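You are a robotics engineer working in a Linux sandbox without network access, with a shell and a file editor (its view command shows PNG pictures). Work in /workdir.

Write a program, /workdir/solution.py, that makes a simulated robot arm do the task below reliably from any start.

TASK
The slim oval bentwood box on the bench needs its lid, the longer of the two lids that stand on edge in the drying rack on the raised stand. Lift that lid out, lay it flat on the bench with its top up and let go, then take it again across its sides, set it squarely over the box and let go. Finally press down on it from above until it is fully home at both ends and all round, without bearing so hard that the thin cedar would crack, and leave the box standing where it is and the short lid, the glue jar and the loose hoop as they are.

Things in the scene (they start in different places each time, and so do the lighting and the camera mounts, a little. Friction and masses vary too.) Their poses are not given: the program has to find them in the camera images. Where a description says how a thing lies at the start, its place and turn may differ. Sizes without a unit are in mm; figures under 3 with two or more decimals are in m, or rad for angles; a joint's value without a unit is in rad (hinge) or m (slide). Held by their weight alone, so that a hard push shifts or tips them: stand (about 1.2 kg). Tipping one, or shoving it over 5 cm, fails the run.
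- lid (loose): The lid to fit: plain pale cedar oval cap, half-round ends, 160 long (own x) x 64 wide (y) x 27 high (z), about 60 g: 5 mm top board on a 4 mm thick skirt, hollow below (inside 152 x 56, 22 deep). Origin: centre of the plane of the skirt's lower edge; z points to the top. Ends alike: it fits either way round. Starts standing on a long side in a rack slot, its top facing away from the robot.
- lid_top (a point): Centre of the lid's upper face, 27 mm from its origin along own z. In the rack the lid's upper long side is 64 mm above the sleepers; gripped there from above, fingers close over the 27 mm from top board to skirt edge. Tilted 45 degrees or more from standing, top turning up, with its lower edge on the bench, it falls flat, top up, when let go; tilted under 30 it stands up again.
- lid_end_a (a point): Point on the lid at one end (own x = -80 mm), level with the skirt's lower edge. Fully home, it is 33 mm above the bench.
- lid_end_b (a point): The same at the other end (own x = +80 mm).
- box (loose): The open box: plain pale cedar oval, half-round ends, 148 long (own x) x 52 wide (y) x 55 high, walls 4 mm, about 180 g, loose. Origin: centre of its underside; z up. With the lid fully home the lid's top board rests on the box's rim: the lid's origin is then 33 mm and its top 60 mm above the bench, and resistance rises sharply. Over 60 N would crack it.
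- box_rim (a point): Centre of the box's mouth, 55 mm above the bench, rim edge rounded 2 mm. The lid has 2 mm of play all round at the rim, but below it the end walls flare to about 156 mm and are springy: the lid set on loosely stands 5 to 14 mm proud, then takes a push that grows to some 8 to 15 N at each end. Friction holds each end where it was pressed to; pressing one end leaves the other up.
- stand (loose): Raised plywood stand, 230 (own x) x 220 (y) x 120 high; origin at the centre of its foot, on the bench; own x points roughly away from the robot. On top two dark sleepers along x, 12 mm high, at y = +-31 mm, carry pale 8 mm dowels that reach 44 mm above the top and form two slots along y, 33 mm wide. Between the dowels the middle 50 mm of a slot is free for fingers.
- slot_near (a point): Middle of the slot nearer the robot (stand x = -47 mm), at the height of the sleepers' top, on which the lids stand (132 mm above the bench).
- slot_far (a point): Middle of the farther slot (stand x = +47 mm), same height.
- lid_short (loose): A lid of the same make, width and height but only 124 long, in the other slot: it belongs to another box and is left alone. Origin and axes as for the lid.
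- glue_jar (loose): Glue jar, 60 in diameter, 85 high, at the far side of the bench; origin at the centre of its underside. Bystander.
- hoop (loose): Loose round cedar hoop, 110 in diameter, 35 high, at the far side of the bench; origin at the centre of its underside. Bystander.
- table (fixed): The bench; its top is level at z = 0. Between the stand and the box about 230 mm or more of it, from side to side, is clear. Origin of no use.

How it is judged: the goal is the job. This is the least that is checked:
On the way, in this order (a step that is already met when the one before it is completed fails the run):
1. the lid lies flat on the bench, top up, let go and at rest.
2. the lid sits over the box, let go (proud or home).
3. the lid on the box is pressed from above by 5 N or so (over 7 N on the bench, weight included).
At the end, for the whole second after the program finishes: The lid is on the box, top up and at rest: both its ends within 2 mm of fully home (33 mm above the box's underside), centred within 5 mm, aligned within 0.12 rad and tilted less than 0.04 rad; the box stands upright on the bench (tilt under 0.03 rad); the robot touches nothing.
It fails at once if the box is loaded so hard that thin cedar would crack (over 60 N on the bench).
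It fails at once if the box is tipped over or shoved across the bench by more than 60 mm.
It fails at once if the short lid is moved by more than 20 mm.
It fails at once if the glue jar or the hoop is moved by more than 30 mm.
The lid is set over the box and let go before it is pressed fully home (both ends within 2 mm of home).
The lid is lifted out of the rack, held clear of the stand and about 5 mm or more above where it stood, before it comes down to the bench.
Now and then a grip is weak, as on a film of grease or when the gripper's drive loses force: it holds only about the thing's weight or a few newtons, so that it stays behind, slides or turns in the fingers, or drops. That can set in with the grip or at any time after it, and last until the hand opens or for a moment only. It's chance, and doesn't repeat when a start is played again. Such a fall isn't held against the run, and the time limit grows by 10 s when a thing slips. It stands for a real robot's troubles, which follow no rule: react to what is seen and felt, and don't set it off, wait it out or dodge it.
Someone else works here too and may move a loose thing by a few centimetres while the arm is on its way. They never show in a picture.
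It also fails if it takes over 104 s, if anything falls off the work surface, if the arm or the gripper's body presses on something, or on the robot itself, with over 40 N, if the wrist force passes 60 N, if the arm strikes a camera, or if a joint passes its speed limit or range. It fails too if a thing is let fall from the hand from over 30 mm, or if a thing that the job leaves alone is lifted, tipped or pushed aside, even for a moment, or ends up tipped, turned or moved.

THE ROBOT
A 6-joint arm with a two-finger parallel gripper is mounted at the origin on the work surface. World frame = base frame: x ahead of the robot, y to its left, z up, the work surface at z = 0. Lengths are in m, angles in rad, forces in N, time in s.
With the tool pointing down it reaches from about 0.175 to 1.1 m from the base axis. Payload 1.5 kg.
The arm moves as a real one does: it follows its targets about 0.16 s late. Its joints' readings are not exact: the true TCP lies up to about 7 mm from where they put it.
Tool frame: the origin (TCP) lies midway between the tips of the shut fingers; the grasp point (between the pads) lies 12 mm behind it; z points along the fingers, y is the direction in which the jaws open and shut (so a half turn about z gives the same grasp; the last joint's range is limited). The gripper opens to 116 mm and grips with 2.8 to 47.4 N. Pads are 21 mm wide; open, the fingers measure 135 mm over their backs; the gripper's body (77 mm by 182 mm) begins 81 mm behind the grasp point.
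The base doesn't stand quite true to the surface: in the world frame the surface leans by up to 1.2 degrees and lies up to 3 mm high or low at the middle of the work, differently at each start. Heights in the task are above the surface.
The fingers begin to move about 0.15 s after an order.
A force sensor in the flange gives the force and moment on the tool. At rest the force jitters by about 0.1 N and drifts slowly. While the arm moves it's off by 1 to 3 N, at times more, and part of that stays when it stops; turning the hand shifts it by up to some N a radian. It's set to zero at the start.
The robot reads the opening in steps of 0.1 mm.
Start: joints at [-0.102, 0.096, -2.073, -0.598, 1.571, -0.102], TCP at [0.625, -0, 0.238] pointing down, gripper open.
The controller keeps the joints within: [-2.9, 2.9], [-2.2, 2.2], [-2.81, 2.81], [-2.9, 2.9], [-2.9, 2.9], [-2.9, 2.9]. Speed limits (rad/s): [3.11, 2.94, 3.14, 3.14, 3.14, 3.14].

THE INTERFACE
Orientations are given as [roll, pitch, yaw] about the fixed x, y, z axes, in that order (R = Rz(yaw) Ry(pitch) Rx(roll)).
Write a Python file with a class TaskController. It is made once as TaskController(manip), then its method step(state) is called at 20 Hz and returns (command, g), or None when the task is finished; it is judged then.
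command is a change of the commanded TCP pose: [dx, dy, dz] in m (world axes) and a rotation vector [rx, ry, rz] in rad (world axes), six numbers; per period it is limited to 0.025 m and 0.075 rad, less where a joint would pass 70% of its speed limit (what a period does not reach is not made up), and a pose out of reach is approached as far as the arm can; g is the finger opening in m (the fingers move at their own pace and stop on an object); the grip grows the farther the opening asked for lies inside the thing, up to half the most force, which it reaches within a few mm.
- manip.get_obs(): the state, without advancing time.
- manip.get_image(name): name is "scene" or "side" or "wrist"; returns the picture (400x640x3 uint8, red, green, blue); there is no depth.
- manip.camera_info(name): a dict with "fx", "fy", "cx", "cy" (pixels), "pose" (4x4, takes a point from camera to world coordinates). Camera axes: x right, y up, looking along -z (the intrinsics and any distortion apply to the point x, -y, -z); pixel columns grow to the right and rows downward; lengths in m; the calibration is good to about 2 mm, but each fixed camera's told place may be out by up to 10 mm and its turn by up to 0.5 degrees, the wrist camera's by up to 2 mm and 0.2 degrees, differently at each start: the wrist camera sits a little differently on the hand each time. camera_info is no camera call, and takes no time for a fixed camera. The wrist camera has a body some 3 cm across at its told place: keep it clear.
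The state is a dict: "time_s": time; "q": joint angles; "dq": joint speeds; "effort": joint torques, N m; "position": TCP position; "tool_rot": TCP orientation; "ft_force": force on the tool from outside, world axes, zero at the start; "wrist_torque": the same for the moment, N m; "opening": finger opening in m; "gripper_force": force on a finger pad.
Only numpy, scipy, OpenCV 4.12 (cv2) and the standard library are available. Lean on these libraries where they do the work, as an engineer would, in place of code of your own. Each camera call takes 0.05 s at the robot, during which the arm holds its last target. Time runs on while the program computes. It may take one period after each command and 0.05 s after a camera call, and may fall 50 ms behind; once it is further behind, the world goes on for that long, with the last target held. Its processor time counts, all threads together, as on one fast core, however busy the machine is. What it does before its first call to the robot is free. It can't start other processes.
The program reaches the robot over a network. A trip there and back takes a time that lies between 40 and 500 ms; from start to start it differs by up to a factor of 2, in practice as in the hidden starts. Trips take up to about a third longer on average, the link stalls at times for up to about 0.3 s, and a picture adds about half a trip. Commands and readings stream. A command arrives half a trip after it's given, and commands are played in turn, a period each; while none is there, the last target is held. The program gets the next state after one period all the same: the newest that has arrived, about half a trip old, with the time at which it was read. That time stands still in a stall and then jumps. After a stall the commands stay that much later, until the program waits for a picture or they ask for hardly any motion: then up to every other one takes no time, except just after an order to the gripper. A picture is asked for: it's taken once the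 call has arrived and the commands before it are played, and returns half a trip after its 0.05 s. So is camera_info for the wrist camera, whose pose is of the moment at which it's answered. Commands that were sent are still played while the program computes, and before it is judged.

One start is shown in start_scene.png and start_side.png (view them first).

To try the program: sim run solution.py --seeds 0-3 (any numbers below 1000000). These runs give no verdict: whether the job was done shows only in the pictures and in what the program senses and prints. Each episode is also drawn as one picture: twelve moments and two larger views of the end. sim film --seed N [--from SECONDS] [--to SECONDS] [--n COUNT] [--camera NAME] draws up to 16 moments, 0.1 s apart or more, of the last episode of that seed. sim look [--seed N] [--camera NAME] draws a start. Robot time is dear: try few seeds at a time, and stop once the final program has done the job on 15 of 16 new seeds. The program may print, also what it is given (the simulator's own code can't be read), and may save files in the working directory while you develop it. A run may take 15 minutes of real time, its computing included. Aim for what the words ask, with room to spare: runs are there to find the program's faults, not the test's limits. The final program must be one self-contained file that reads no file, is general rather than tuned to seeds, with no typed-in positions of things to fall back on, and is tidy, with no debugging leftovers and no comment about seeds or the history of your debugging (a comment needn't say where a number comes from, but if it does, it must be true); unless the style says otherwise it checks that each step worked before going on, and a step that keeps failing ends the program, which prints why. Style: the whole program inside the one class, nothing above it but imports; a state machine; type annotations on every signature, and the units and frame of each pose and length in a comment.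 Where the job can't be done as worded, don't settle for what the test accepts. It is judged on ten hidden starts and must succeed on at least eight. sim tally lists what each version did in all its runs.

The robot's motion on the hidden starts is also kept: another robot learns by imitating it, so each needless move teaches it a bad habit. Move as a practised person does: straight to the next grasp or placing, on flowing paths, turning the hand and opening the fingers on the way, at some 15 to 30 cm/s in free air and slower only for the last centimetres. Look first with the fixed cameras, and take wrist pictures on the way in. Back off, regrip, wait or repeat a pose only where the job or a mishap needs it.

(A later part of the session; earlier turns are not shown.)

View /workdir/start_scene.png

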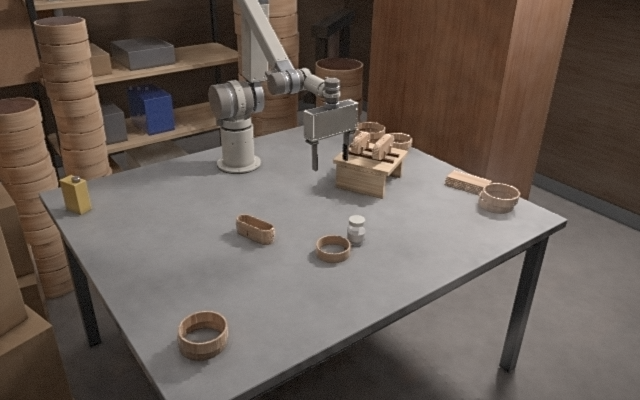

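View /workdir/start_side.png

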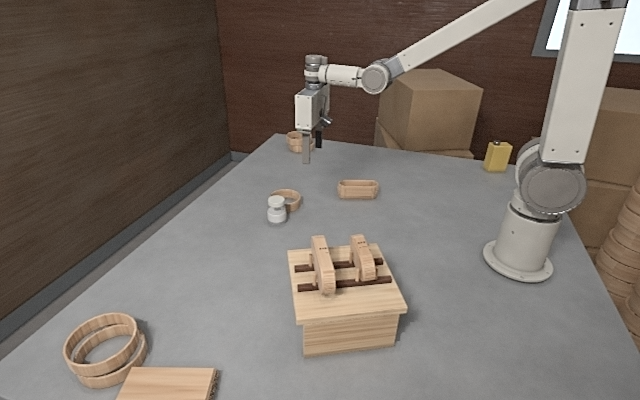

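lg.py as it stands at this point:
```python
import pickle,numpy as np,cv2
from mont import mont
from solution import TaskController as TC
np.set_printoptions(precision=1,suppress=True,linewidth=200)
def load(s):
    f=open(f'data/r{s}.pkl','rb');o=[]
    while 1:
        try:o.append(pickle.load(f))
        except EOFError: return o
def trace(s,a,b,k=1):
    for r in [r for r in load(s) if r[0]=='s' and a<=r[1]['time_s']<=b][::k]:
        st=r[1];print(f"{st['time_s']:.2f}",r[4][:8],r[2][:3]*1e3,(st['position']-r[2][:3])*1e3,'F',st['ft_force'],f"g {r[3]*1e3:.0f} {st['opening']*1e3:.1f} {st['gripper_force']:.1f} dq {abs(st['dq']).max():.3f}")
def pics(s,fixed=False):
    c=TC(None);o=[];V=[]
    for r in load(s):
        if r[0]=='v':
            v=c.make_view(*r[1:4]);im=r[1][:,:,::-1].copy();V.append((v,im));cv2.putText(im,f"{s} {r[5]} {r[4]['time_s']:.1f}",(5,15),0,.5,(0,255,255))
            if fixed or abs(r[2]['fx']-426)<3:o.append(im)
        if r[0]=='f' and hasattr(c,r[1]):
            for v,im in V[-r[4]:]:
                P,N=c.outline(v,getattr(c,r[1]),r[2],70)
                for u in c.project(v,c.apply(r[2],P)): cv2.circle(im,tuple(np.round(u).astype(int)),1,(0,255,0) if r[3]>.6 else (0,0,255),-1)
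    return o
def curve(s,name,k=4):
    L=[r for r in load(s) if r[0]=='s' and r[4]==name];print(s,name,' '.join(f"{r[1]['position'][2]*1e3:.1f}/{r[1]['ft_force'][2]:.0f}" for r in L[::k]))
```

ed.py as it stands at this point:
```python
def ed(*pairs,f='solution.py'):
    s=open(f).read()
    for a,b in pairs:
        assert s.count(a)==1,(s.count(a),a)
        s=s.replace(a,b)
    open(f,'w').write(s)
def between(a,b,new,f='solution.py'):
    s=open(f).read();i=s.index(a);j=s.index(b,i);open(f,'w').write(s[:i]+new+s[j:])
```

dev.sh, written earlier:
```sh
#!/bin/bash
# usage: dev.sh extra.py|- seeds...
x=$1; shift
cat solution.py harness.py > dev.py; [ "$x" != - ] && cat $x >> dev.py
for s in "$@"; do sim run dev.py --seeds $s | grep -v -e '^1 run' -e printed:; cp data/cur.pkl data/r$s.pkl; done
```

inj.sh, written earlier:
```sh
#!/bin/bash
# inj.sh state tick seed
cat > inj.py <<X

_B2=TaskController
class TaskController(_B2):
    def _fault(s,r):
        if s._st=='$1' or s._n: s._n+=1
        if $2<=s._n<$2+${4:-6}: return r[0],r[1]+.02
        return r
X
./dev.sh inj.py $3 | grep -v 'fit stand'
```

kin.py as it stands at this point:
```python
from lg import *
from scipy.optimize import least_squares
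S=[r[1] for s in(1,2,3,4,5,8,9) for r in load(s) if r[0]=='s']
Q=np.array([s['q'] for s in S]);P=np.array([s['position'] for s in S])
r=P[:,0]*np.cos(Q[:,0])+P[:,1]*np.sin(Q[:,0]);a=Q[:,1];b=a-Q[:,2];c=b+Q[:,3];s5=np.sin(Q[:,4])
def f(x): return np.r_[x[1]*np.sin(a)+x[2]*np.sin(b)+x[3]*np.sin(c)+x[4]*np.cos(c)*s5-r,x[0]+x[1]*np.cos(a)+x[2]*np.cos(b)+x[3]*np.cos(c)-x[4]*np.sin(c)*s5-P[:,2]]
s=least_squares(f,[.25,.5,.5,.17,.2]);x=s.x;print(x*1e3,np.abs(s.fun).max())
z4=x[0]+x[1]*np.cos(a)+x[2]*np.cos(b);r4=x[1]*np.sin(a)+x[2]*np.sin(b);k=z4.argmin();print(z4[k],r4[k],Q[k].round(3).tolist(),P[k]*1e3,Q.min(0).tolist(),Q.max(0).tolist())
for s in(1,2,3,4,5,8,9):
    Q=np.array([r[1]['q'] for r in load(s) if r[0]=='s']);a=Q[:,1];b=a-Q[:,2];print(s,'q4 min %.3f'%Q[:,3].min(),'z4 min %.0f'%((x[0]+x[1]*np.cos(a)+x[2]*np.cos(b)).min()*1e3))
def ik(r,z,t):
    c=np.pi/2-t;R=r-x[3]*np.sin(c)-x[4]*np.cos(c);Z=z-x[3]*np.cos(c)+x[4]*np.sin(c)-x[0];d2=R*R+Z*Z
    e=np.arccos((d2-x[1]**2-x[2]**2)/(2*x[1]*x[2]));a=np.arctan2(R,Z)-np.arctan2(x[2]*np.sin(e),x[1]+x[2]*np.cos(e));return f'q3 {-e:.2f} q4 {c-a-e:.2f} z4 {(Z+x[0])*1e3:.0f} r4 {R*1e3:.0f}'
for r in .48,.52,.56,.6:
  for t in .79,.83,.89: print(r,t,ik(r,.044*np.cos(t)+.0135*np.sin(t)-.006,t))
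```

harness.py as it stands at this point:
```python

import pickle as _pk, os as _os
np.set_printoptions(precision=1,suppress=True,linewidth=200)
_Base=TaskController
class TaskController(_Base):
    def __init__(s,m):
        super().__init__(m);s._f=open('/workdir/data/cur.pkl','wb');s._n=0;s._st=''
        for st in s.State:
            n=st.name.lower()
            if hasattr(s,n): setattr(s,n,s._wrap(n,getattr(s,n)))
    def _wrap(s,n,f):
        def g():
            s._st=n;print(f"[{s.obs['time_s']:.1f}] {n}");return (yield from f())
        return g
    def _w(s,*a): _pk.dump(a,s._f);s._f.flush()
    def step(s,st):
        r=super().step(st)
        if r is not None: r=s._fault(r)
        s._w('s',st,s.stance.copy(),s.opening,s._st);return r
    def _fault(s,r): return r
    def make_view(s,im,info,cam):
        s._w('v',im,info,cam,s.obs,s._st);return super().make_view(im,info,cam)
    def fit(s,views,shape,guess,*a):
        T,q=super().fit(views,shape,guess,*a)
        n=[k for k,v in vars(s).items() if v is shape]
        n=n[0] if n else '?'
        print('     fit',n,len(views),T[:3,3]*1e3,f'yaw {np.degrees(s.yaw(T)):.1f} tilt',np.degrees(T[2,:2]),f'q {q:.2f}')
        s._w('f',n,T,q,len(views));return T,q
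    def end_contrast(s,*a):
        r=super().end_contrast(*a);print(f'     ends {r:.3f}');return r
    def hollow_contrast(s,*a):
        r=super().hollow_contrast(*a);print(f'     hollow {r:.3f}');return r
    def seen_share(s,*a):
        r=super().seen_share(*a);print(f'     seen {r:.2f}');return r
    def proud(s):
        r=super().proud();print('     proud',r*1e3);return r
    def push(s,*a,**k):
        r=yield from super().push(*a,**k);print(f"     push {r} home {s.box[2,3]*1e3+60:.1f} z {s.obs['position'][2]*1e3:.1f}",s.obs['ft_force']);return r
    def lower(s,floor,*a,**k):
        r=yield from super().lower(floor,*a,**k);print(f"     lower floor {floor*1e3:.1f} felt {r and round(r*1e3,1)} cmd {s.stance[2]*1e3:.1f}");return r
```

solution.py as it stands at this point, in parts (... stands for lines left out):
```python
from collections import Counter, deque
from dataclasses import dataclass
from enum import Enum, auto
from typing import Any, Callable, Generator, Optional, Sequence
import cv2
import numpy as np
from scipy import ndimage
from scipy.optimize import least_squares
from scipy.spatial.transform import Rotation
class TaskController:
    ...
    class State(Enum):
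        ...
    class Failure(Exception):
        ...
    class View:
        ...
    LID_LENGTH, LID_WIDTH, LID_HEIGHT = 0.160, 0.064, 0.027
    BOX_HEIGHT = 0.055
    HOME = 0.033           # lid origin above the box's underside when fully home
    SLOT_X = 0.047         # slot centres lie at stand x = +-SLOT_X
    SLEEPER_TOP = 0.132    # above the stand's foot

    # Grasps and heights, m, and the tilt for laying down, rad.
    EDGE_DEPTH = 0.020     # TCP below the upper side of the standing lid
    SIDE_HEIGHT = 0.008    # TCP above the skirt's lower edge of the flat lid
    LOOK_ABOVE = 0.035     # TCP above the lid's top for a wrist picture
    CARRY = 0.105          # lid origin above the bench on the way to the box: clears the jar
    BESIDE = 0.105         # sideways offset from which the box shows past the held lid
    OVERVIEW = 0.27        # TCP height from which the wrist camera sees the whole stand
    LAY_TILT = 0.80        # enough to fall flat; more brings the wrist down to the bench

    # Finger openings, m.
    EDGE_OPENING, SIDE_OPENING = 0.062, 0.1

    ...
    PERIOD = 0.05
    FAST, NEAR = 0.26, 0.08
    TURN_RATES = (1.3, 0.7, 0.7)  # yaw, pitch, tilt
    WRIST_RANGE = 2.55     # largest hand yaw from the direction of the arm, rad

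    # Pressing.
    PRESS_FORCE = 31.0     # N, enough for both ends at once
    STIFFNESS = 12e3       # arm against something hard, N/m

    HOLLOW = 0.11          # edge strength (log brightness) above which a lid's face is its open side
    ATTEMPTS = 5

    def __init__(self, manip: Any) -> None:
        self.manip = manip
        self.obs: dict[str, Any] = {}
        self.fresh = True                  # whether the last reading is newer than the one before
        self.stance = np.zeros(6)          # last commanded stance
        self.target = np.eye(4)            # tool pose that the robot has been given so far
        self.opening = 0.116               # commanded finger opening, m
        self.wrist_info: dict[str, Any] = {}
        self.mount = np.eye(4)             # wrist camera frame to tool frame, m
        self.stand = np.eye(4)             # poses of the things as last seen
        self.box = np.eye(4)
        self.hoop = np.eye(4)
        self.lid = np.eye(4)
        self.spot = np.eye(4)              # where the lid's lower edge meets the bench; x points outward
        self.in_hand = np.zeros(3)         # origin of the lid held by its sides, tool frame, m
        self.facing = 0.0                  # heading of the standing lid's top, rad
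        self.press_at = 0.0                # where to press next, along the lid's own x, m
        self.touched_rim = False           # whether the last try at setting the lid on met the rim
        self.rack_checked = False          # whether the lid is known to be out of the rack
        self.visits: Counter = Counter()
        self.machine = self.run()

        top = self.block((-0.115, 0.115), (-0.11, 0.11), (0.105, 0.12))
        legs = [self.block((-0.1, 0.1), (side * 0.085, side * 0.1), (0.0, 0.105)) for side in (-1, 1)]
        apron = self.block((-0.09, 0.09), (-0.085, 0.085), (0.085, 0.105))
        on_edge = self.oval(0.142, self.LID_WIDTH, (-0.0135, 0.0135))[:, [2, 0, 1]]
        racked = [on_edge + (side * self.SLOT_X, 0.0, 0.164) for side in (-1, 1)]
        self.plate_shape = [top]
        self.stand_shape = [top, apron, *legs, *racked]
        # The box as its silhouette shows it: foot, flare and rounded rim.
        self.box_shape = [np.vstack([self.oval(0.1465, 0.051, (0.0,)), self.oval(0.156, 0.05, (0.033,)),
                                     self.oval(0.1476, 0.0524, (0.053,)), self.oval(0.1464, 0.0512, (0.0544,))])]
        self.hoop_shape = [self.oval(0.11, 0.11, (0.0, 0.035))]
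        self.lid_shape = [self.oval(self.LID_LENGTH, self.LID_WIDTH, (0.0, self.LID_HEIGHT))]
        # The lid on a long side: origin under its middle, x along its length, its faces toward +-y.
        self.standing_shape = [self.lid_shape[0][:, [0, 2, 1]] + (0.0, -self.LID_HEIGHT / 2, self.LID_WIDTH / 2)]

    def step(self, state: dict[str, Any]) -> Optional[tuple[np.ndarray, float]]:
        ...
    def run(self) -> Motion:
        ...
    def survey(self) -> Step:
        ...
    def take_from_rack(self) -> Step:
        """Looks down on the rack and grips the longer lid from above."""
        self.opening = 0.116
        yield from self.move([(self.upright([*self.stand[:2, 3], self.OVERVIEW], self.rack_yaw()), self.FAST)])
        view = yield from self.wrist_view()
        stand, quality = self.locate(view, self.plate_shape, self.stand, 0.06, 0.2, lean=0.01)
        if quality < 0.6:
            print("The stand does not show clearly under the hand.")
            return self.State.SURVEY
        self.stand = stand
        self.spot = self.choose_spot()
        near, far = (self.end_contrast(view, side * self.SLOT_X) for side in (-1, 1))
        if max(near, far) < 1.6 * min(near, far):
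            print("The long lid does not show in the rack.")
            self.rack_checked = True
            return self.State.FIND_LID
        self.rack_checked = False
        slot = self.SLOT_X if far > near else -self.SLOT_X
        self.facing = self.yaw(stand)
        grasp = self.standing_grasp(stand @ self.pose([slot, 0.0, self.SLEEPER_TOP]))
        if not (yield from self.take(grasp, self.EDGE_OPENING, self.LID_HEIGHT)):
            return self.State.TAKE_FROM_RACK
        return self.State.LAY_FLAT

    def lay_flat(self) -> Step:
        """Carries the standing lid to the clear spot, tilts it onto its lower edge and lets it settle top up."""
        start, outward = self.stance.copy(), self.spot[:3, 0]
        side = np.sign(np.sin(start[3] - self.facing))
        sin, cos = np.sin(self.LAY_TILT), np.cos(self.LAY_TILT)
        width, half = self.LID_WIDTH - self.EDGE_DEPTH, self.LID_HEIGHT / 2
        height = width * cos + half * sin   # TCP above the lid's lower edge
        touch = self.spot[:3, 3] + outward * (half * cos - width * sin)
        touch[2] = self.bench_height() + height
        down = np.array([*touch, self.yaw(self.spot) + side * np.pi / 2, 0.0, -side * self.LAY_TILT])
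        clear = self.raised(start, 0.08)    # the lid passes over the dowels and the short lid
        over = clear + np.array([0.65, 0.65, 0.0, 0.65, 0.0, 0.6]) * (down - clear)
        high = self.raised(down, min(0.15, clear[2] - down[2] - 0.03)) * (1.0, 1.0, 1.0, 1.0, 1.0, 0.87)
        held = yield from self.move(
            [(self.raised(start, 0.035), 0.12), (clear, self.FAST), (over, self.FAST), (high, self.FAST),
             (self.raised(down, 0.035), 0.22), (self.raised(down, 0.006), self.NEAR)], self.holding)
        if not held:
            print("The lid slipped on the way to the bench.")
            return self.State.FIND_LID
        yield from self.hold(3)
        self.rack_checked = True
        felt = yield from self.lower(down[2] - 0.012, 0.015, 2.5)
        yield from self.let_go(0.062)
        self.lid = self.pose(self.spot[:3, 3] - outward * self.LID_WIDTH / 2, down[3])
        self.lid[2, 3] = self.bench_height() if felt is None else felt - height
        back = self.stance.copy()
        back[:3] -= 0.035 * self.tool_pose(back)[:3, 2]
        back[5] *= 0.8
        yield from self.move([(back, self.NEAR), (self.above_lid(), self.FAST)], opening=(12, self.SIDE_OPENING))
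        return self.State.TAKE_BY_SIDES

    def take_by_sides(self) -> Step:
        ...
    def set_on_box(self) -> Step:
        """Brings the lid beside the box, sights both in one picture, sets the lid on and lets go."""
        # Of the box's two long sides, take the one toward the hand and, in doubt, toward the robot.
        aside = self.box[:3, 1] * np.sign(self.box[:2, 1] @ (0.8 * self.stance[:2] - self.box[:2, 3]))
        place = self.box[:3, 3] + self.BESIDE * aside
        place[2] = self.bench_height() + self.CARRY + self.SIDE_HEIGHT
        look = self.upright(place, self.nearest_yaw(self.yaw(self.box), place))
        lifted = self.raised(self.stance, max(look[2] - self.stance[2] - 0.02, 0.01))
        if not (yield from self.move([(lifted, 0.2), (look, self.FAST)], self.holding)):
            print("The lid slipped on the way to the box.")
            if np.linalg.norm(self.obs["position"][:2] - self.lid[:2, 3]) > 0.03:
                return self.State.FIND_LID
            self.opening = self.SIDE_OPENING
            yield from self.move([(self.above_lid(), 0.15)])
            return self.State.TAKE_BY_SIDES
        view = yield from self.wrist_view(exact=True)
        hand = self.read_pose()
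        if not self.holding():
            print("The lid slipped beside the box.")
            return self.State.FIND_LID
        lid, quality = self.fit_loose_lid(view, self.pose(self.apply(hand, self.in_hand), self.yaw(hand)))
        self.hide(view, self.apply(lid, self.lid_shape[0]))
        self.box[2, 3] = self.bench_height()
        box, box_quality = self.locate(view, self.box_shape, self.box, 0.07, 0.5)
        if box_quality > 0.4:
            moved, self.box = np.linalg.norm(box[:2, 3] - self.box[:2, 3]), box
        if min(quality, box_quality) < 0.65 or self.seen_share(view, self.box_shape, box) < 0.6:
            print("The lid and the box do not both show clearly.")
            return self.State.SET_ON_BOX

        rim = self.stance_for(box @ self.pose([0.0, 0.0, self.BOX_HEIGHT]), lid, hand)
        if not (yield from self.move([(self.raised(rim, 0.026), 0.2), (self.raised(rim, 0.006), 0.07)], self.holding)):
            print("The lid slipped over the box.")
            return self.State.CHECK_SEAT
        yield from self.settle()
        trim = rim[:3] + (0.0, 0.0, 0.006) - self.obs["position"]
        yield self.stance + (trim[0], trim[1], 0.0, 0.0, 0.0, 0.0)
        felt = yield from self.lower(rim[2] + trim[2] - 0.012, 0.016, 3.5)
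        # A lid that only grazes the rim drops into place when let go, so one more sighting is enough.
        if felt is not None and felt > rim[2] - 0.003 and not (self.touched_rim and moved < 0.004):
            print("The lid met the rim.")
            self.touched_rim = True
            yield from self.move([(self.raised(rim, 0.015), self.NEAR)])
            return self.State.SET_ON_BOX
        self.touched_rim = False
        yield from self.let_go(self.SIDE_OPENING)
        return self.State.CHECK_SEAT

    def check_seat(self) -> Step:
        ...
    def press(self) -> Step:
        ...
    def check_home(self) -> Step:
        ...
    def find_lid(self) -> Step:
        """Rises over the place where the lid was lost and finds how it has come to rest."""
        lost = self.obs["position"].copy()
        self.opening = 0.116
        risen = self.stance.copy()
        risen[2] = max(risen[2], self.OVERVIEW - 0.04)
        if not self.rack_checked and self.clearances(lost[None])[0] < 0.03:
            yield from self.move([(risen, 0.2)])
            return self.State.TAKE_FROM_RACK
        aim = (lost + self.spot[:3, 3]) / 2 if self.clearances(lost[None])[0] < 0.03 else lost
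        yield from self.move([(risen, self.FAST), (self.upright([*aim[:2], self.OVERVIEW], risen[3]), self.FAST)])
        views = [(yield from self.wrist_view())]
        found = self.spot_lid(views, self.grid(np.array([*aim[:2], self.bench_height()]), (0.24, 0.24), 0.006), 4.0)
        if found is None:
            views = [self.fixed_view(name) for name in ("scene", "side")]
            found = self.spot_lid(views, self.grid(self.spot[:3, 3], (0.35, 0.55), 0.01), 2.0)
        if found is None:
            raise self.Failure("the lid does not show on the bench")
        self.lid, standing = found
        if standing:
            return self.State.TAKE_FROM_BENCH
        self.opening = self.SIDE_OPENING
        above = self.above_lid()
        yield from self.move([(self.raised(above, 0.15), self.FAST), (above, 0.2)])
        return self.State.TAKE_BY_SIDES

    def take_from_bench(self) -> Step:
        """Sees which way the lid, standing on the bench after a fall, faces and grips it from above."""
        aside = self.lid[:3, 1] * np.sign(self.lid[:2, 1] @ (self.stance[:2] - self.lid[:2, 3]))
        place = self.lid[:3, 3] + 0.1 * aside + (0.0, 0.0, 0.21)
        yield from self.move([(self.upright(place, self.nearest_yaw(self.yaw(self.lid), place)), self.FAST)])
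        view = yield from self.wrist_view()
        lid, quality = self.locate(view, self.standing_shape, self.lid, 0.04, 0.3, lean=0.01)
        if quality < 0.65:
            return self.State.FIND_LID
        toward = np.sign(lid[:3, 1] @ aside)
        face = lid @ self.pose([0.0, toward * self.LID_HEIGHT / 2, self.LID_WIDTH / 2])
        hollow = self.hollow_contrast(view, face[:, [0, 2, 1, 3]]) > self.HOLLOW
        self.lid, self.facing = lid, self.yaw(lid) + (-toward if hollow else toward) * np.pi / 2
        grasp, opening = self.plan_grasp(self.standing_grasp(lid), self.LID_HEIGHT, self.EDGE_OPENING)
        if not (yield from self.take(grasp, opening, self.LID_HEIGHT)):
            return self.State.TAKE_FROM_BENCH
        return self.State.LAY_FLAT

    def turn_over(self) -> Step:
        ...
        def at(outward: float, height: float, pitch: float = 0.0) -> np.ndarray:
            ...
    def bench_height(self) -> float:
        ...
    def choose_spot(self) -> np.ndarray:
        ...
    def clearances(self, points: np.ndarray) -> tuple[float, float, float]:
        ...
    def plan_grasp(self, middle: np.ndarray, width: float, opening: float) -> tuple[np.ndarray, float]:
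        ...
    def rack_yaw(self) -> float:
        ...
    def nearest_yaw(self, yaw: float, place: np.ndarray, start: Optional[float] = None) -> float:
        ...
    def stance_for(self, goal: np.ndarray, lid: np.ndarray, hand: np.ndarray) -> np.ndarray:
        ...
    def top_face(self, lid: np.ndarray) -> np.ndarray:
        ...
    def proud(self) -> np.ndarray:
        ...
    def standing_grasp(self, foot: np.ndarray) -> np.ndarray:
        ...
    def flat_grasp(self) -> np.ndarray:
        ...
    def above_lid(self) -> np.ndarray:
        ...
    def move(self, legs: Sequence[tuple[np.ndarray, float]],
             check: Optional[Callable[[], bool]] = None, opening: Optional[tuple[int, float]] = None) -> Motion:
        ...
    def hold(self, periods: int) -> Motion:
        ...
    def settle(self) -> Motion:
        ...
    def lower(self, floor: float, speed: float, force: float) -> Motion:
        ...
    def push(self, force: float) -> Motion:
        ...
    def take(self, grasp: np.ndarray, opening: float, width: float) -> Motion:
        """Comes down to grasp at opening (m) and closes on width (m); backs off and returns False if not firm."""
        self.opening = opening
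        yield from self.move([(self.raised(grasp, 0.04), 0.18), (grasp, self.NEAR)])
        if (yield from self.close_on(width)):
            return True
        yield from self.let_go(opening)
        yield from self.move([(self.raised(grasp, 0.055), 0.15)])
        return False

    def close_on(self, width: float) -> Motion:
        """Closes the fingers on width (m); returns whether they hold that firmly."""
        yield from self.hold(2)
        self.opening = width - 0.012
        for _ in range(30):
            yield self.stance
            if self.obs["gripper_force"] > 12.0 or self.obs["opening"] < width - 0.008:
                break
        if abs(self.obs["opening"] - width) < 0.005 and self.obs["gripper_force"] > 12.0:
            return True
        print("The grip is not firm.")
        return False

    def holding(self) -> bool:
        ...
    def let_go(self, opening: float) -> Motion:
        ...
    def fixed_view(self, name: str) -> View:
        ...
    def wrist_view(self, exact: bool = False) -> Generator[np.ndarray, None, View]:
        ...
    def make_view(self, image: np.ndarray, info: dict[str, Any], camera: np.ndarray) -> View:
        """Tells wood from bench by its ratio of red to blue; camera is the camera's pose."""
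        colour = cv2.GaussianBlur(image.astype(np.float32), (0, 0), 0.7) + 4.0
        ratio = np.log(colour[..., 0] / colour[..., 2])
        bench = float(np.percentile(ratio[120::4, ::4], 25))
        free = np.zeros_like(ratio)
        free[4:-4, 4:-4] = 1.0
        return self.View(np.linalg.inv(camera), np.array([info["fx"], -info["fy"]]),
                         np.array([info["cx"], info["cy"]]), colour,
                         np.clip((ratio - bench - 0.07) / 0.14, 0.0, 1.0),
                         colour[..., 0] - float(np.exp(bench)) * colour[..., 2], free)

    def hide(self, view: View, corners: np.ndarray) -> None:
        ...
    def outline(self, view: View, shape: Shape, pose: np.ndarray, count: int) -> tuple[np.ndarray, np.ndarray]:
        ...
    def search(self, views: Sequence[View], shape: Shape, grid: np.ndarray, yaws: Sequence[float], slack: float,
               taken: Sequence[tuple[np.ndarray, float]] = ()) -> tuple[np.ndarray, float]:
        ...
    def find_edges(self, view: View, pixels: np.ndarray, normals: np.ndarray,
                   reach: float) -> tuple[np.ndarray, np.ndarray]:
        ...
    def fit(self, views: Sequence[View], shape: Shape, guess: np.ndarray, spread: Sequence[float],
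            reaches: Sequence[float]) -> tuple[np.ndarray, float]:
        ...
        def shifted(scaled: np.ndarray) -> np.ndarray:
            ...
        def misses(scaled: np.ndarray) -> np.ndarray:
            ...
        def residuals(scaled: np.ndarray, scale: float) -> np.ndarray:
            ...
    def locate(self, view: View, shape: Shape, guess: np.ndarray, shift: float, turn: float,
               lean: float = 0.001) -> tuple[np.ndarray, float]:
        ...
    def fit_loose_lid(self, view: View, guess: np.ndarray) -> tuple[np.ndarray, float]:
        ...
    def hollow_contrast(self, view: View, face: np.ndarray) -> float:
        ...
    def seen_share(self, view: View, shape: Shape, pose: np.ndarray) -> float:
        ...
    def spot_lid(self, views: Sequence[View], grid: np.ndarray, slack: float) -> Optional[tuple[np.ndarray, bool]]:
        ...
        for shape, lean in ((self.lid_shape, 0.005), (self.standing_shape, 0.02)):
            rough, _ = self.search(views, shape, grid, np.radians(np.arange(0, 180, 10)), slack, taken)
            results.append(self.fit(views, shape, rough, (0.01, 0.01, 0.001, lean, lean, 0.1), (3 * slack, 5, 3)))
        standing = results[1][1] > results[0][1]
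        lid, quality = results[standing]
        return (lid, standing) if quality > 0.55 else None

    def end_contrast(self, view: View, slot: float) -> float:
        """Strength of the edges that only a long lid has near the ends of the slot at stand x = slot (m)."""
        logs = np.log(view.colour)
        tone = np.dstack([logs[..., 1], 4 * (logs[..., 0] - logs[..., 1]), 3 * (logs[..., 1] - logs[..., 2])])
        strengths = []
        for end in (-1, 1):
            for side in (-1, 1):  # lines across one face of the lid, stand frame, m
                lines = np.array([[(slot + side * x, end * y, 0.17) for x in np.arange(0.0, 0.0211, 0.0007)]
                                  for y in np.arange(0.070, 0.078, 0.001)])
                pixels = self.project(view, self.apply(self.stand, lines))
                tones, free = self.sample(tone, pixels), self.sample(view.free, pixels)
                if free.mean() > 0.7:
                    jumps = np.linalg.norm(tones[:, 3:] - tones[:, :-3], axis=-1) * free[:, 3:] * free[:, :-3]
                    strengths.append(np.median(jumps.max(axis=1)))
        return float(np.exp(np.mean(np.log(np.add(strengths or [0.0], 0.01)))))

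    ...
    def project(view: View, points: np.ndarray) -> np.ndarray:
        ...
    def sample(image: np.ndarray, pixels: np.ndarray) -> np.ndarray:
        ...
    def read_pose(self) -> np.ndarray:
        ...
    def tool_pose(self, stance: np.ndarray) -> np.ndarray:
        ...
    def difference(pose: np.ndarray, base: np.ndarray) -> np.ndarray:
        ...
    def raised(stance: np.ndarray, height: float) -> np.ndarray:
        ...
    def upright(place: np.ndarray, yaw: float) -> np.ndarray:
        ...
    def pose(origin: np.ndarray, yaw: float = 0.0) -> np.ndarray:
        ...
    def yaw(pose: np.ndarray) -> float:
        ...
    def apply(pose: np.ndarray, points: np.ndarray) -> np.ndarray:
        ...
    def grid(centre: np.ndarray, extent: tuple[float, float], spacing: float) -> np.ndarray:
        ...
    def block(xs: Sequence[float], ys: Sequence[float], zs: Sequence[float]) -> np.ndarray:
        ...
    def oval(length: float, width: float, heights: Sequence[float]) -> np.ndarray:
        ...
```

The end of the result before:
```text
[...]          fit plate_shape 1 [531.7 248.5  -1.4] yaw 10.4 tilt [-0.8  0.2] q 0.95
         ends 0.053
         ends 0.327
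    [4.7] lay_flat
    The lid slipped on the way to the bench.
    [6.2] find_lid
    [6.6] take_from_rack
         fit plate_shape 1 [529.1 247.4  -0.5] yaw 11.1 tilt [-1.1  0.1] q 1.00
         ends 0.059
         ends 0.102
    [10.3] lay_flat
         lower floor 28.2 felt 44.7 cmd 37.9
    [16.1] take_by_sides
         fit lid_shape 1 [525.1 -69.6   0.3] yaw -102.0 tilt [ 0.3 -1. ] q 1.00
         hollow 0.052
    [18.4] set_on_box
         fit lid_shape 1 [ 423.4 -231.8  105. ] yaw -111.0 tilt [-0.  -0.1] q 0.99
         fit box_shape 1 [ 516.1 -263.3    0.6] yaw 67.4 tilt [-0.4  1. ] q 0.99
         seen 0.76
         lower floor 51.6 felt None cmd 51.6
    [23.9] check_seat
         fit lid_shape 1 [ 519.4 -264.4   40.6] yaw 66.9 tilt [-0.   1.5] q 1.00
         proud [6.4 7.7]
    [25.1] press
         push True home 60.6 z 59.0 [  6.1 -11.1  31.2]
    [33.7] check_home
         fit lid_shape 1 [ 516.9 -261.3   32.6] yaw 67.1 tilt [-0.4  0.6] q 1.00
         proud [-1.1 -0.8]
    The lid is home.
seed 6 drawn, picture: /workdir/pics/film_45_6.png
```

```bash
cd /workdir; cp data/r6.pkl data/r1006.pkl; cp data/r10.pkl data/r1010.pkl; python3 -c "
from lg import *
mont(pics(10)[2:3]+pics(6)[1:2],2,'a.png')"; ./inj.sh lay_flat 18 7
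```

View /workdir/a.png

```text
seed 7: ran (44.66 s, 0.25 s of it while the program computed)
  peaks (forces smoothed over 0.04 s; joint_speed as a share of its limit): {'wrist_N': 36.57, 'joint_speed': 0.66}
    [0.0] survey
         fit box_shape 2 [439.7 336.    0.2] yaw 145.0 tilt [ 0. -0.] q 0.66
    [0.0] take_from_rack
         fit plate_shape 1 [ 533.9 -290.3  -11.8] yaw -16.7 tilt [-0.1  0.5] q 0.96
         ends 0.315
         ends 0.058
    [4.9] lay_flat
    The lid slipped on the way to the bench.
    [6.7] find_lid
         fit lid_shape 1 [601.4 -91.   -5.7] yaw 90.8 tilt [-0.1 -0.5] q 0.99
         fit standing_shape 1 [584.1 -87.7  -5.8] yaw 91.4 tilt [2.3 2.2] q 0.39
    [10.0] take_by_sides
         fit lid_shape 1 [600.5 -87.8  -3. ] yaw 91.3 tilt [ 0.5 -0.1] q 1.00
         hollow 0.636
    The lid lies upside down.
    [12.4] turn_over
    [25.4] take_by_sides
         fit lid_shape 1 [477.1  85.9  -1.7] yaw 6.5 tilt [0.2 0.5] q 1.00
         hollow 0.076
    [27.7] set_on_box
         fit lid_shape 1 [381.3 250.8 101.8] yaw -34.9 tilt [0.1 0.3] q 1.00
         fit box_shape 1 [433.6 331.4   2. ] yaw 144.3 tilt [ 0.2 -0.4] q 1.00
         seen 0.75
         lower floor 52.6 felt None cmd 52.6
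    [33.3] check_seat
         fit lid_shape 1 [435.1 332.2  42.1] yaw 143.8 tilt [ 0.1 -0. ] q 1.00
         proud [7.3 6.9]
    [34.6] press
         push True home 62.0 z 62.0 [ 6.4  1.5 31.3]
    [42.7] check_home
         fit lid_shape 1 [434.1 331.6  34.3] yaw 144.0 tilt [ 0.1 -0.5] q 0.99
         proud [-0.4 -0.8]
    The lid is home.
seed 7 drawn, picture: /workdir/pics/film_46_7.png
```

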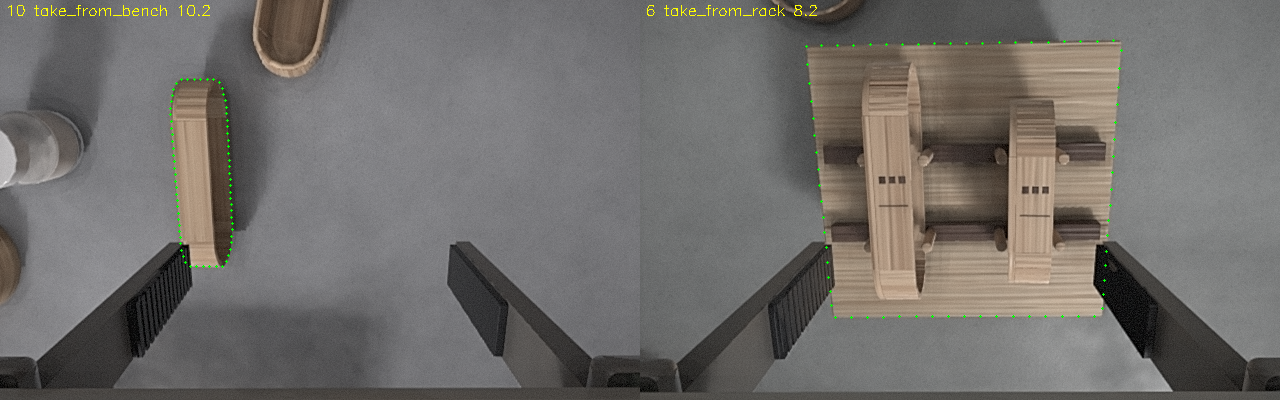

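```bash
cd /workdir; sim film --seed 7 --from 15.5 --to 25 --n 12 --camera side; python3 -c "
from lg import *
trace(7,20.5,25,5)
x=np.array([287,472.8,493.7])
for s in 7,6,10:
    Q=np.array([r[1]['q'] for r in load(s) if r[0]=='s']);a=Q[:,1];b=a-Q[:,2];print(s,np.round(Q.min(0),2).tolist(),np.round(Q.max(0),2).tolist(),'z4 min %.0f'%((x[0]+x[1]*np.cos(a)+x[2]*np.cos(b)).min()))
"
python3 - <<'E'
from ed import *
between("        near, far = (self.end_contrast","        self.facing = self.yaw(stand)",'''        if self.slot is None:
            # Only the long lid reaches this far along its slot.
            near, far = (self.slot_contrast(view, side * self.SLOT_X, 0.070) for side in (-1, 1))
            if max(near, far) < 1.6 * min(near, far):
                print("The long lid cannot be told from the short one.")
                return self.State.TAKE_FROM_RACK
            self.slot = self.SLOT_X if far > near else -self.SLOT_X
        elif self.slot_contrast(view, self.slot, 0.0) < 0.11:
            print("The lid is no longer in its slot.")
            self.left_rack = True
            return self.State.FIND_LID
''')
ed(("self.pose([slot, 0.0, self.SLEEPER_TOP])","self.pose([self.slot, 0.0, self.SLEEPER_TOP])"),
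("        self.rack_checked = False          # whether the lid is known to be out of the rack\n","        self.slot: Optional[float] = None  # stand x of the long lid's slot, m\n        self.left_rack = False             # whether the lid is known to be out of the rack\n"),
("        self.rack_checked = True\n        felt","        self.left_rack = True\n        felt"),
("not self.rack_checked and","not self.left_rack and"),
('''    def end_contrast(self, view: View, slot: float) -> float:
        """Strength of the edges that only a long lid has near the ends of the slot at stand x = slot (m)."""''','''    def slot_contrast(self, view: View, slot: float, along: float) -> float:
        """Strength of a lid's side edges in the slot at stand x = slot, just beyond stand y = +-along (m)."""'''),
("np.arange(0.070, 0.078, 0.001)","along + np.arange(0.0, 0.008, 0.001)"),
("self.lid[:3, 3] + 0.1 * aside + (0.0, 0.0, 0.21)","self.lid[:3, 3] + 0.19 * aside + (0.0, 0.0, 0.22)"),
("HOLLOW = 0.11 ","HOLLOW = 0.15 "),
)
ed(("def end_contrast(s,*a):\n        r=super().end_contrast(*a)","def slot_contrast(s,*a):\n        r=super().slot_contrast(*a)"),f='harness.py')
E
cat > t6.py <<'E'
from lg import *
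for s,k in((1006,0),(1006,1),(1,0),(1,1),(3,0),(5,0),(7,0),(8,0),(9,0),(2,0)):
    L=load(s);r=[r for r in L if r[0]=='v' and r[5]=='take_from_rack'][k];c=TC(None);c.stand=[r for r in L if r[0]=='f' and r[1]=='plate_shape'][k][2];v=c.make_view(*r[1:4])
    print(s,k,[round(c.slot_contrast(v,x,0.),2) for x in(-.047,.047,0,.09,-.09)])
E
python3 t6.py
```

```text
picture: /workdir/pics/part_1_7.png
20.51 turn_ove [402.9  77.2 138.6] [11.4 -2.   5.7] F [ 0.5 -0.5 -1.8] g 52 64.3 23.7 dq 0.746
20.76 turn_ove [397.7  76.9 136. ] [11.3 -2.   5.5] F [ 1.1 -0.2 -2.3] g 52 64.3 23.7 dq 0.691
21.02 turn_ove [392.4  76.7 133.4] [11.2 -1.9  5.2] F [ 0.8  0.9 -3.6] g 52 64.3 23.7 dq 0.653
21.27 turn_ove [393.7  76.7 127.2] [ 4.6 -2.3  8.6] F [ 0.6  0.2 -4.1] g 52 64.3 23.7 dq 0.622
21.52 turn_ove [407.6  77.5 114.2] [-13.9  -3.2  18.3] F [ 0.1  0.3 -4.1] g 52 64.3 23.7 dq 0.490
21.76 turn_ove [424.2  78.4 103.4] [-26.1  -3.7  21.2] F [ 0.1  0.1 -4.3] g 52 64.3 23.7 dq 0.221
22.02 turn_ove [442.1  79.3  94.6] [-31.   -2.1  18.6] F [-0.5  0.5 -4. ] g 52 64.3 23.7 dq 0.143
22.26 turn_ove [459.5  80.3  85. ] [-32.1  -1.8  19.3] F [0.6 0.1 1.4] g 52 64.3 23.6 dq 0.133
22.52 turn_ove [475.   81.1  72.4] [-29.1  -1.7  21.3] F [-0.7  0.1 -1.6] g 52 64.2 23.7 dq 0.180
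22.76 turn_ove [489.9  81.9  59.5] [-22.9  -1.6  21.6] F [ 0.2 -0.  -2.2] g 52 64.2 23.7 dq 0.579
23.00 turn_ove [502.   82.6  48. ] [-19.7  -1.6  21.3] F [-0.5  0.1 -2.4] g 52 64.1 23.7 dq 0.777
23.27 turn_ove [512.9  83.2  37.1] [-14.8  -1.3  19.4] F [ 0.5  0.  -1.5] g 52 64.1 23.7 dq 0.861
23.52 turn_ove [520.6  83.6  26.6] [-10.5  -0.9  18.9] F [ 0.5 -0.1 -1.4] g 52 64.1 23.7 dq 0.931
23.77 turn_ove [525.   83.8  16.5] [-3.7 -0.2 18.1] F [ 0.3  0.6 -0.3] g 52 64.1 23.7 dq 1.020
24.02 turn_ove [528.2  84.    9.1] [-0.   0.4 15.9] F [-0.  -0.4  0.2] g 52 64.1 23.7 dq 1.117
24.26 turn_ove [528.5  84.    8.5] [ 5.6  1.1 10.9] F [0.6 0.2 2. ] g 100 64.1 23.7 dq 1.110
24.50 turn_ove [528.5  84.    8.5] [5.1 1.4 3.5] F [-0.  -0.4  1.6] g 100 64.1 23.7 dq 0.284
24.77 turn_ove [525.4  83.8  12.8] [ 5.8  1.9 -2.1] F [-0.3  0.1  0.4] g 100 85.8 0.0 dq 0.024
7 [-0.63, -0.21, -2.67, -2.69, 1.56, -1.91] [0.53, 1.01, -1.74, 0.52, 1.65, 1.16] z4 min 93
6 [-0.63, -0.11, -2.62, -2.69, 1.54, -0.1] [0.33, 0.97, -2.07, -0.53, 1.59, 1.72] z4 min 86
10 [-0.72, -0.28, -2.64, -2.69, 1.55, -0.1] [0.26, 0.97, -2.01, -0.49, 1.75, 1.71] z4 min 83
1006 0 [0.64, 0.43, 0.11, 0.28, 0.2]
1006 1 [0.64, 0.4, 0.1, 0.21, 0.21]
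1 0 [0.81, 0.38, 0.14, 0.24, 0.2]
1 1 [0.44, 0.36, 0.12, 0.24, 0.47]
3 0 [0.33, 0.22, 0.13, 0.45, 0.23]
5 0 [0.21, 0.37, 0.2, 0.22, 0.14]
7 0 [0.31, 0.21, 0.11, 0.57, 0.16]
8 0 [0.2, 0.28, 0.11, 0.3, 0.21]
9 0 [0.6, 0.52, 0.09, 0.21, 0.17]
2 0 [0.75, 0.75, 0.16, 0.23, 0.22]
```

View /workdir/pics/part_1_7.png

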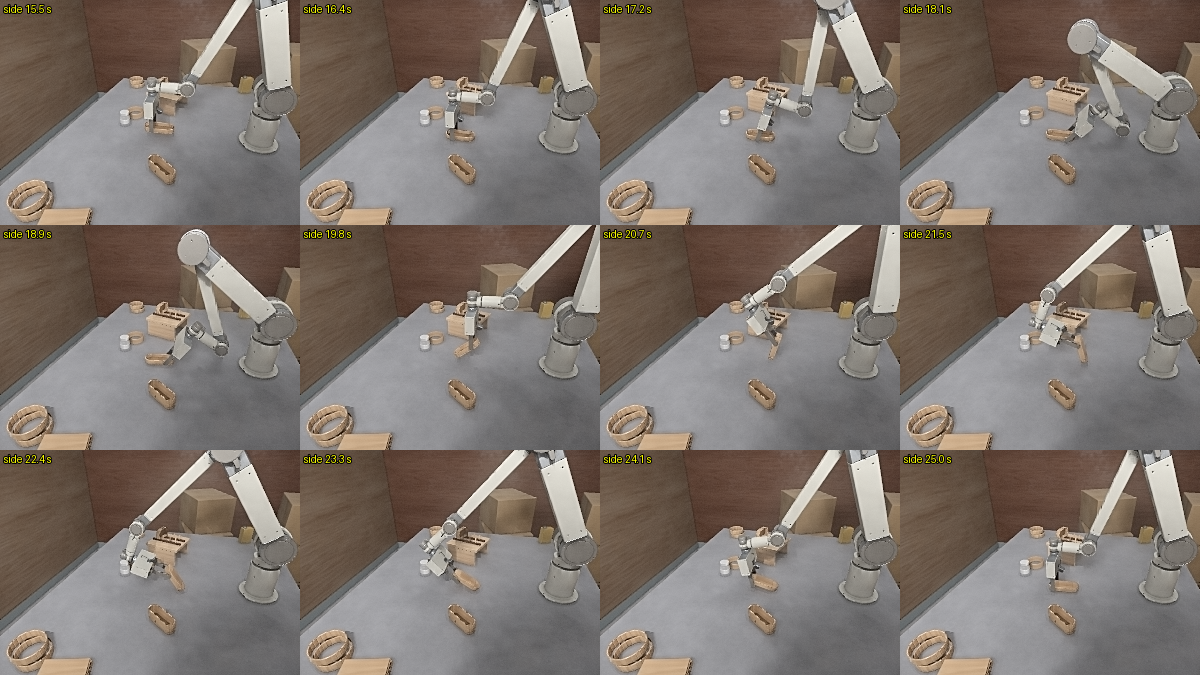

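```bash
cd /workdir; python3 - <<'E'
from ed import *
ed(("        elif self.slot_contrast(view, self.slot, 0.0) < 0.11:","        elif self.slot_contrast(view, self.slot, 0.0) < 0.14 or self.visits[self.State.TAKE_FROM_RACK] > 3:"),
("The lid is no longer in its slot.","The lid is not to be had from its slot."),
("""        if found is None:
            raise""","""        if found is None and not self.left_rack:
            return self.State.TAKE_FROM_RACK
        if found is None:
            raise"""),
("""        if box_quality > 0.4:
            moved, self.box = np.linalg.norm(box[:2, 3] - self.box[:2, 3]), box
""","""        moved = np.linalg.norm(box[:2, 3] - self.box[:2, 3])
        if box_quality > 0.4:
            self.box = box
"""),
("""        if (yield from self.close_on(width)):
            return True
        yield from self.let_go(opening)
""","""        for _ in range(2):
            if (yield from self.close_on(width)):
                return True
            between = abs(self.obs["opening"] - width) < 0.005
            yield from self.let_go(opening)
            if not between:
                break
"""),
("""        self.opening = width - 0.012
        for _ in range(30):""","""        self.opening = width - 0.012
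        for _ in range(24):"""),
)
E
python3 -c "
from lg import *
o=[]
for s in 9,1,10:
  r=[r for r in load(s) if r[0]=='v' and r[5]=='set_on_box'][-1];v=TC(None).make_view(*r[1:4]);o+=[pics(s)[-3],cv2.cvtColor((v.wood*255).astype('u1'),8)]
mont(o,2,'a.png')"
```

View /workdir/a.png

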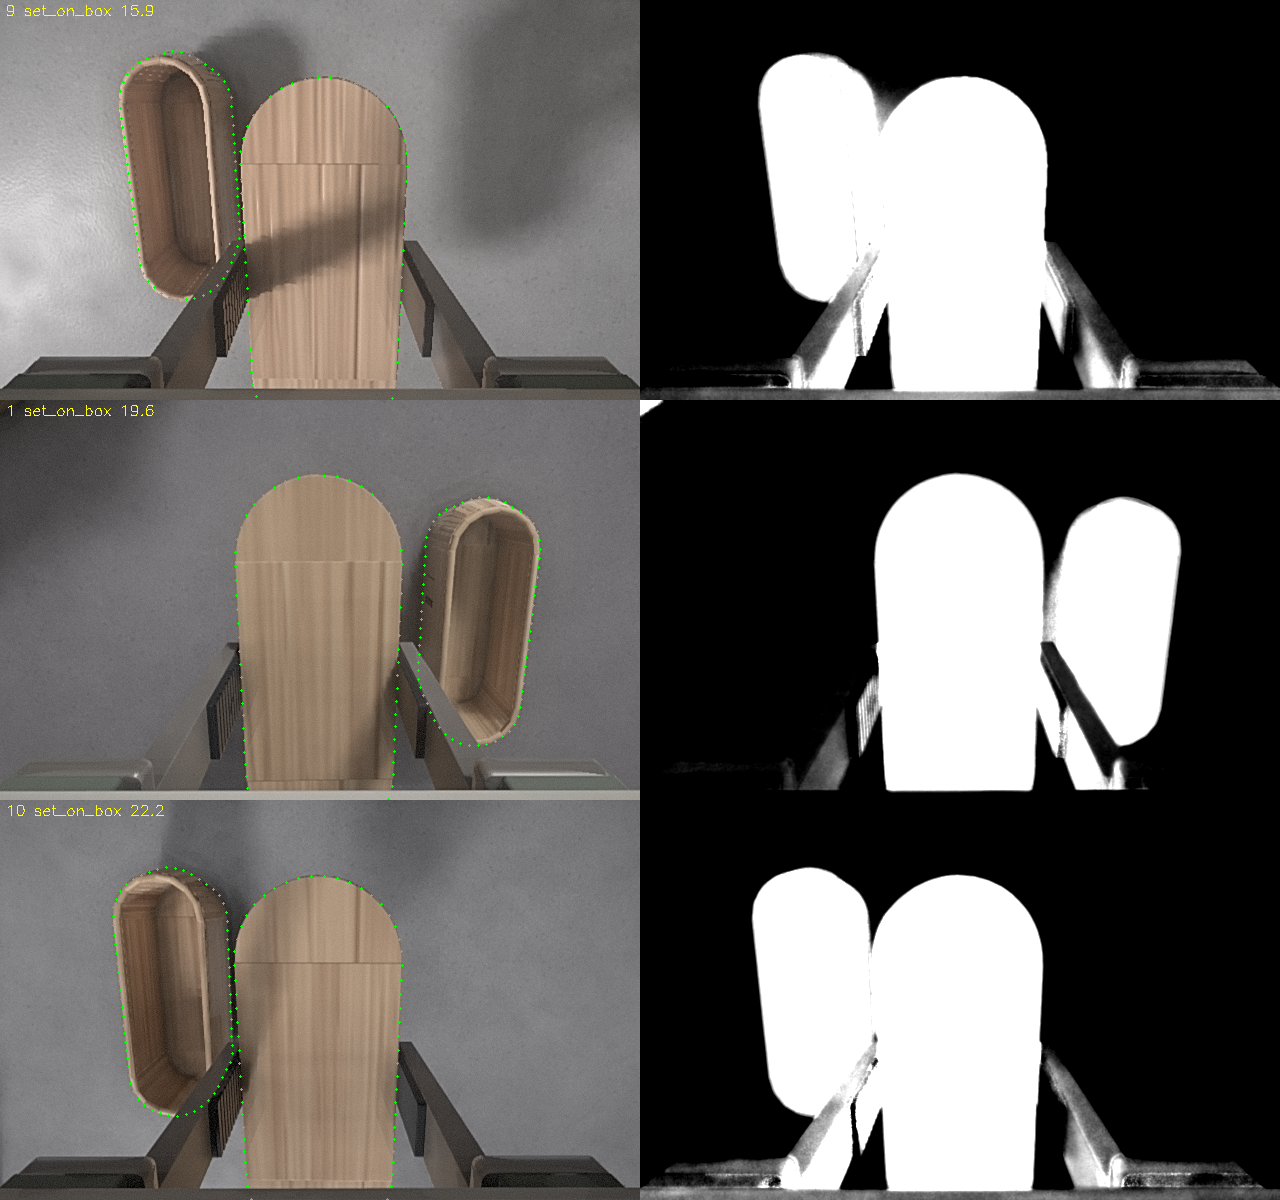

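```bash
cd /workdir; python3 - <<'E'
from ed import *
ed(("BESIDE = 0.105 ","BESIDE = 0.120 "),("(ratio - bench - 0.07) / 0.14","(ratio - bench - 0.08) / 0.15"))
E
cat > f1.py <<'E'

_B2=TaskController
class TaskController(_B2):
    def set_on_box(s):
        if s.visits[s.State.SET_ON_BOX]==1:
            a=s.box[:3,1]*np.sign(s.box[:2,1]@(.8*s.stance[:2]-s.box[:2,3]));s.box=s.pose(s.box[:3,3]-.045*a+.025*s.box[:3,0],s.yaw(s.box)+.3)
        return (yield from super().set_on_box())
    def stance_for(s,*a):
        r=super().stance_for(*a);s._k=getattr(s,'_k',0)+1
        if s._k<=2: r[:3]+=s.box[:3,0]*.006
        return r
E
cat > f2.py <<'E'

_B2=TaskController
class TaskController(_B2):
    def _fault(s,r):
        if s._st=='lay_flat' or s._n: s._n+=1
        if 34<=s._n<40: return r[0],r[1]+.02
        return r
    def take_from_bench(s):
        for sg in(1,-1):
            p=s.lid[:3,3]+.19*sg*s.lid[:3,1]+(0,0,.22)
            yield from s.move([(s.upright(p,s.nearest_yaw(s.yaw(s.lid),p)),.26)])
            v=yield from s.wrist_view();lid,q=s.locate(v,s.standing_shape,s.lid,.04,.3,lean=.01)
            s.hollow_contrast(v,(lid@s.pose([0,sg*.0135,.032]))[:,[0,2,1,3]])
        return (yield from super().take_from_bench())
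E
./dev.sh f1.py 11 | grep -v stand_; ./dev.sh f2.py 4 | grep -v stand_
```

```text
seed 11: ran (38.12 s, 0.17 s of it while the program computed)
  peaks (forces smoothed over 0.04 s; joint_speed as a share of its limit): {'wrist_N': 30.47, 'joint_speed': 0.51}
    [0.0] survey
         fit box_shape 2 [ 582.1 -291.2    0.1] yaw 102.0 tilt [-0.  0.] q 0.57
    [0.0] take_from_rack
         fit plate_shape 1 [483.3 234.3 -13.4] yaw -37.0 tilt [ 0.7 -0.6] q 1.00
         ends 0.066
         ends 0.260
    [4.8] lay_flat
         lower floor 23.9 felt 35.1 cmd 28.4
    [10.9] take_by_sides
         fit lid_shape 1 [519.  -82.3  -7. ] yaw 75.0 tilt [-0.8 -0.4] q 1.00
         hollow 0.048
    [13.1] set_on_box
         fit lid_shape 1 [ 516.3 -315.   100.7] yaw -60.8 tilt [-0.3 -0.1] q 0.77
         fit box_shape 1 [ 581.7 -276.6   -5.1] yaw 101.6 tilt [-0.9  0. ] q 0.99
         seen 0.51
    The lid and the box do not both show clearly.
    [16.6] set_on_box
         fit lid_shape 1 [ 464.5 -299.9  100.4] yaw -78.5 tilt [-0.4 -0.1] q 1.00
         fit box_shape 1 [ 581.3 -276.3   -5.7] yaw 101.4 tilt [-0.9  0. ] q 1.00
         seen 0.88
         lower floor 44.9 felt None cmd 44.9
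    [21.4] check_seat
         fit lid_shape 1 [ 580.9 -272.4   36.9] yaw 101.7 tilt [-8.3  0.4] q 0.92
         proud [19.9 -0.7]
    The lid sits askew on the box.
    [24.3] set_on_box
         fit lid_shape 1 [ 464.5 -299.7  100.3] yaw -78.5 tilt [ 8.2 -0.3] q 1.00
         fit box_shape 1 [ 580.7 -276.5   -5.9] yaw 101.7 tilt [-0.9  0. ] q 1.00
         seen 0.88
         lower floor 45.0 felt 53.3 cmd 46.6
    [29.1] check_seat
         fit lid_shape 1 [ 581.  -272.3   34.2] yaw 102.1 tilt [-1.8  0.6] q 1.00
         proud [8.4 6. ]
    [30.3] press
         push True home 54.1 z 55.1 [-6.5  4.5 31.8]
    [36.2] check_home
         fit lid_shape 1 [ 578.  -270.1   26.9] yaw 102.0 tilt [-0.7  0.1] q 1.00
         proud [-0.3  0.2]
    The lid is home.
seed 11 drawn, picture: /workdir/pics/film_47_11.png
seed 4: ran (44.9 s, 0.26 s of it while the program computed)
  peaks (forces smoothed over 0.04 s; joint_speed as a share of its limit): {'wrist_N': 36.36, 'joint_speed': 0.66}
    [0.0] survey
         fit box_shape 2 [ 614.9 -266.8   -0. ] yaw 130.5 tilt [ 0. -0.] q 0.41
    [0.0] take_from_rack
         fit plate_shape 1 [482.4 349.   -6.9] yaw -1.3 tilt [-0.7 -0.4] q 0.96
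         ends 0.070
         ends 0.600
    [4.9] lay_flat
    The lid slipped on the way to the bench.
    [7.5] find_lid
         fit lid_shape 1 [631.1  43.1  -6.2] yaw 137.2 tilt [ 0.  -0.2] q 0.94
         fit standing_shape 1 [617.   30.4  -3.1] yaw 137.6 tilt [-0.1  2.4] q 0.36
    [12.0] take_by_sides
         fit lid_shape 1 [633.4  43.4  -2.7] yaw 137.4 tilt [0.3 0.8] q 1.00
         hollow 0.730
    The lid lies upside down.
    [14.0] turn_over
    [25.9] take_by_sides
         fit lid_shape 1 [486.3   9.1  -1.2] yaw -5.6 tilt [-0.7 -0.5] q 1.00
         hollow 0.072
    [28.1] set_on_box
         fit lid_shape 1 [ 706.6 -187.3  103.2] yaw -49.3 tilt [-0.8  0. ] q 0.99
         fit box_shape 1 [ 611.9 -264.7   -1.2] yaw 130.1 tilt [0.2 0.9] q 0.99
         seen 0.89
         lower floor 49.0 felt None cmd 49.0
    [33.6] check_seat
         fit lid_shape 1 [ 612.4 -264.9   38. ] yaw 129.9 tilt [0.7 0.2] q 1.00
         proud [5.4 7. ]
    [34.8] press
         push True home 58.8 z 59.7 [ 7.7  1.5 31.6]
    [43.1] check_home
         fit lid_shape 1 [ 610.2 -264.1   30.2] yaw 129.7 tilt [0.2 0.7] q 0.99
         proud [-1.8 -1.6]
    The lid is home.
seed 4 drawn, picture: /workdir/pics/film_48_4.png
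```

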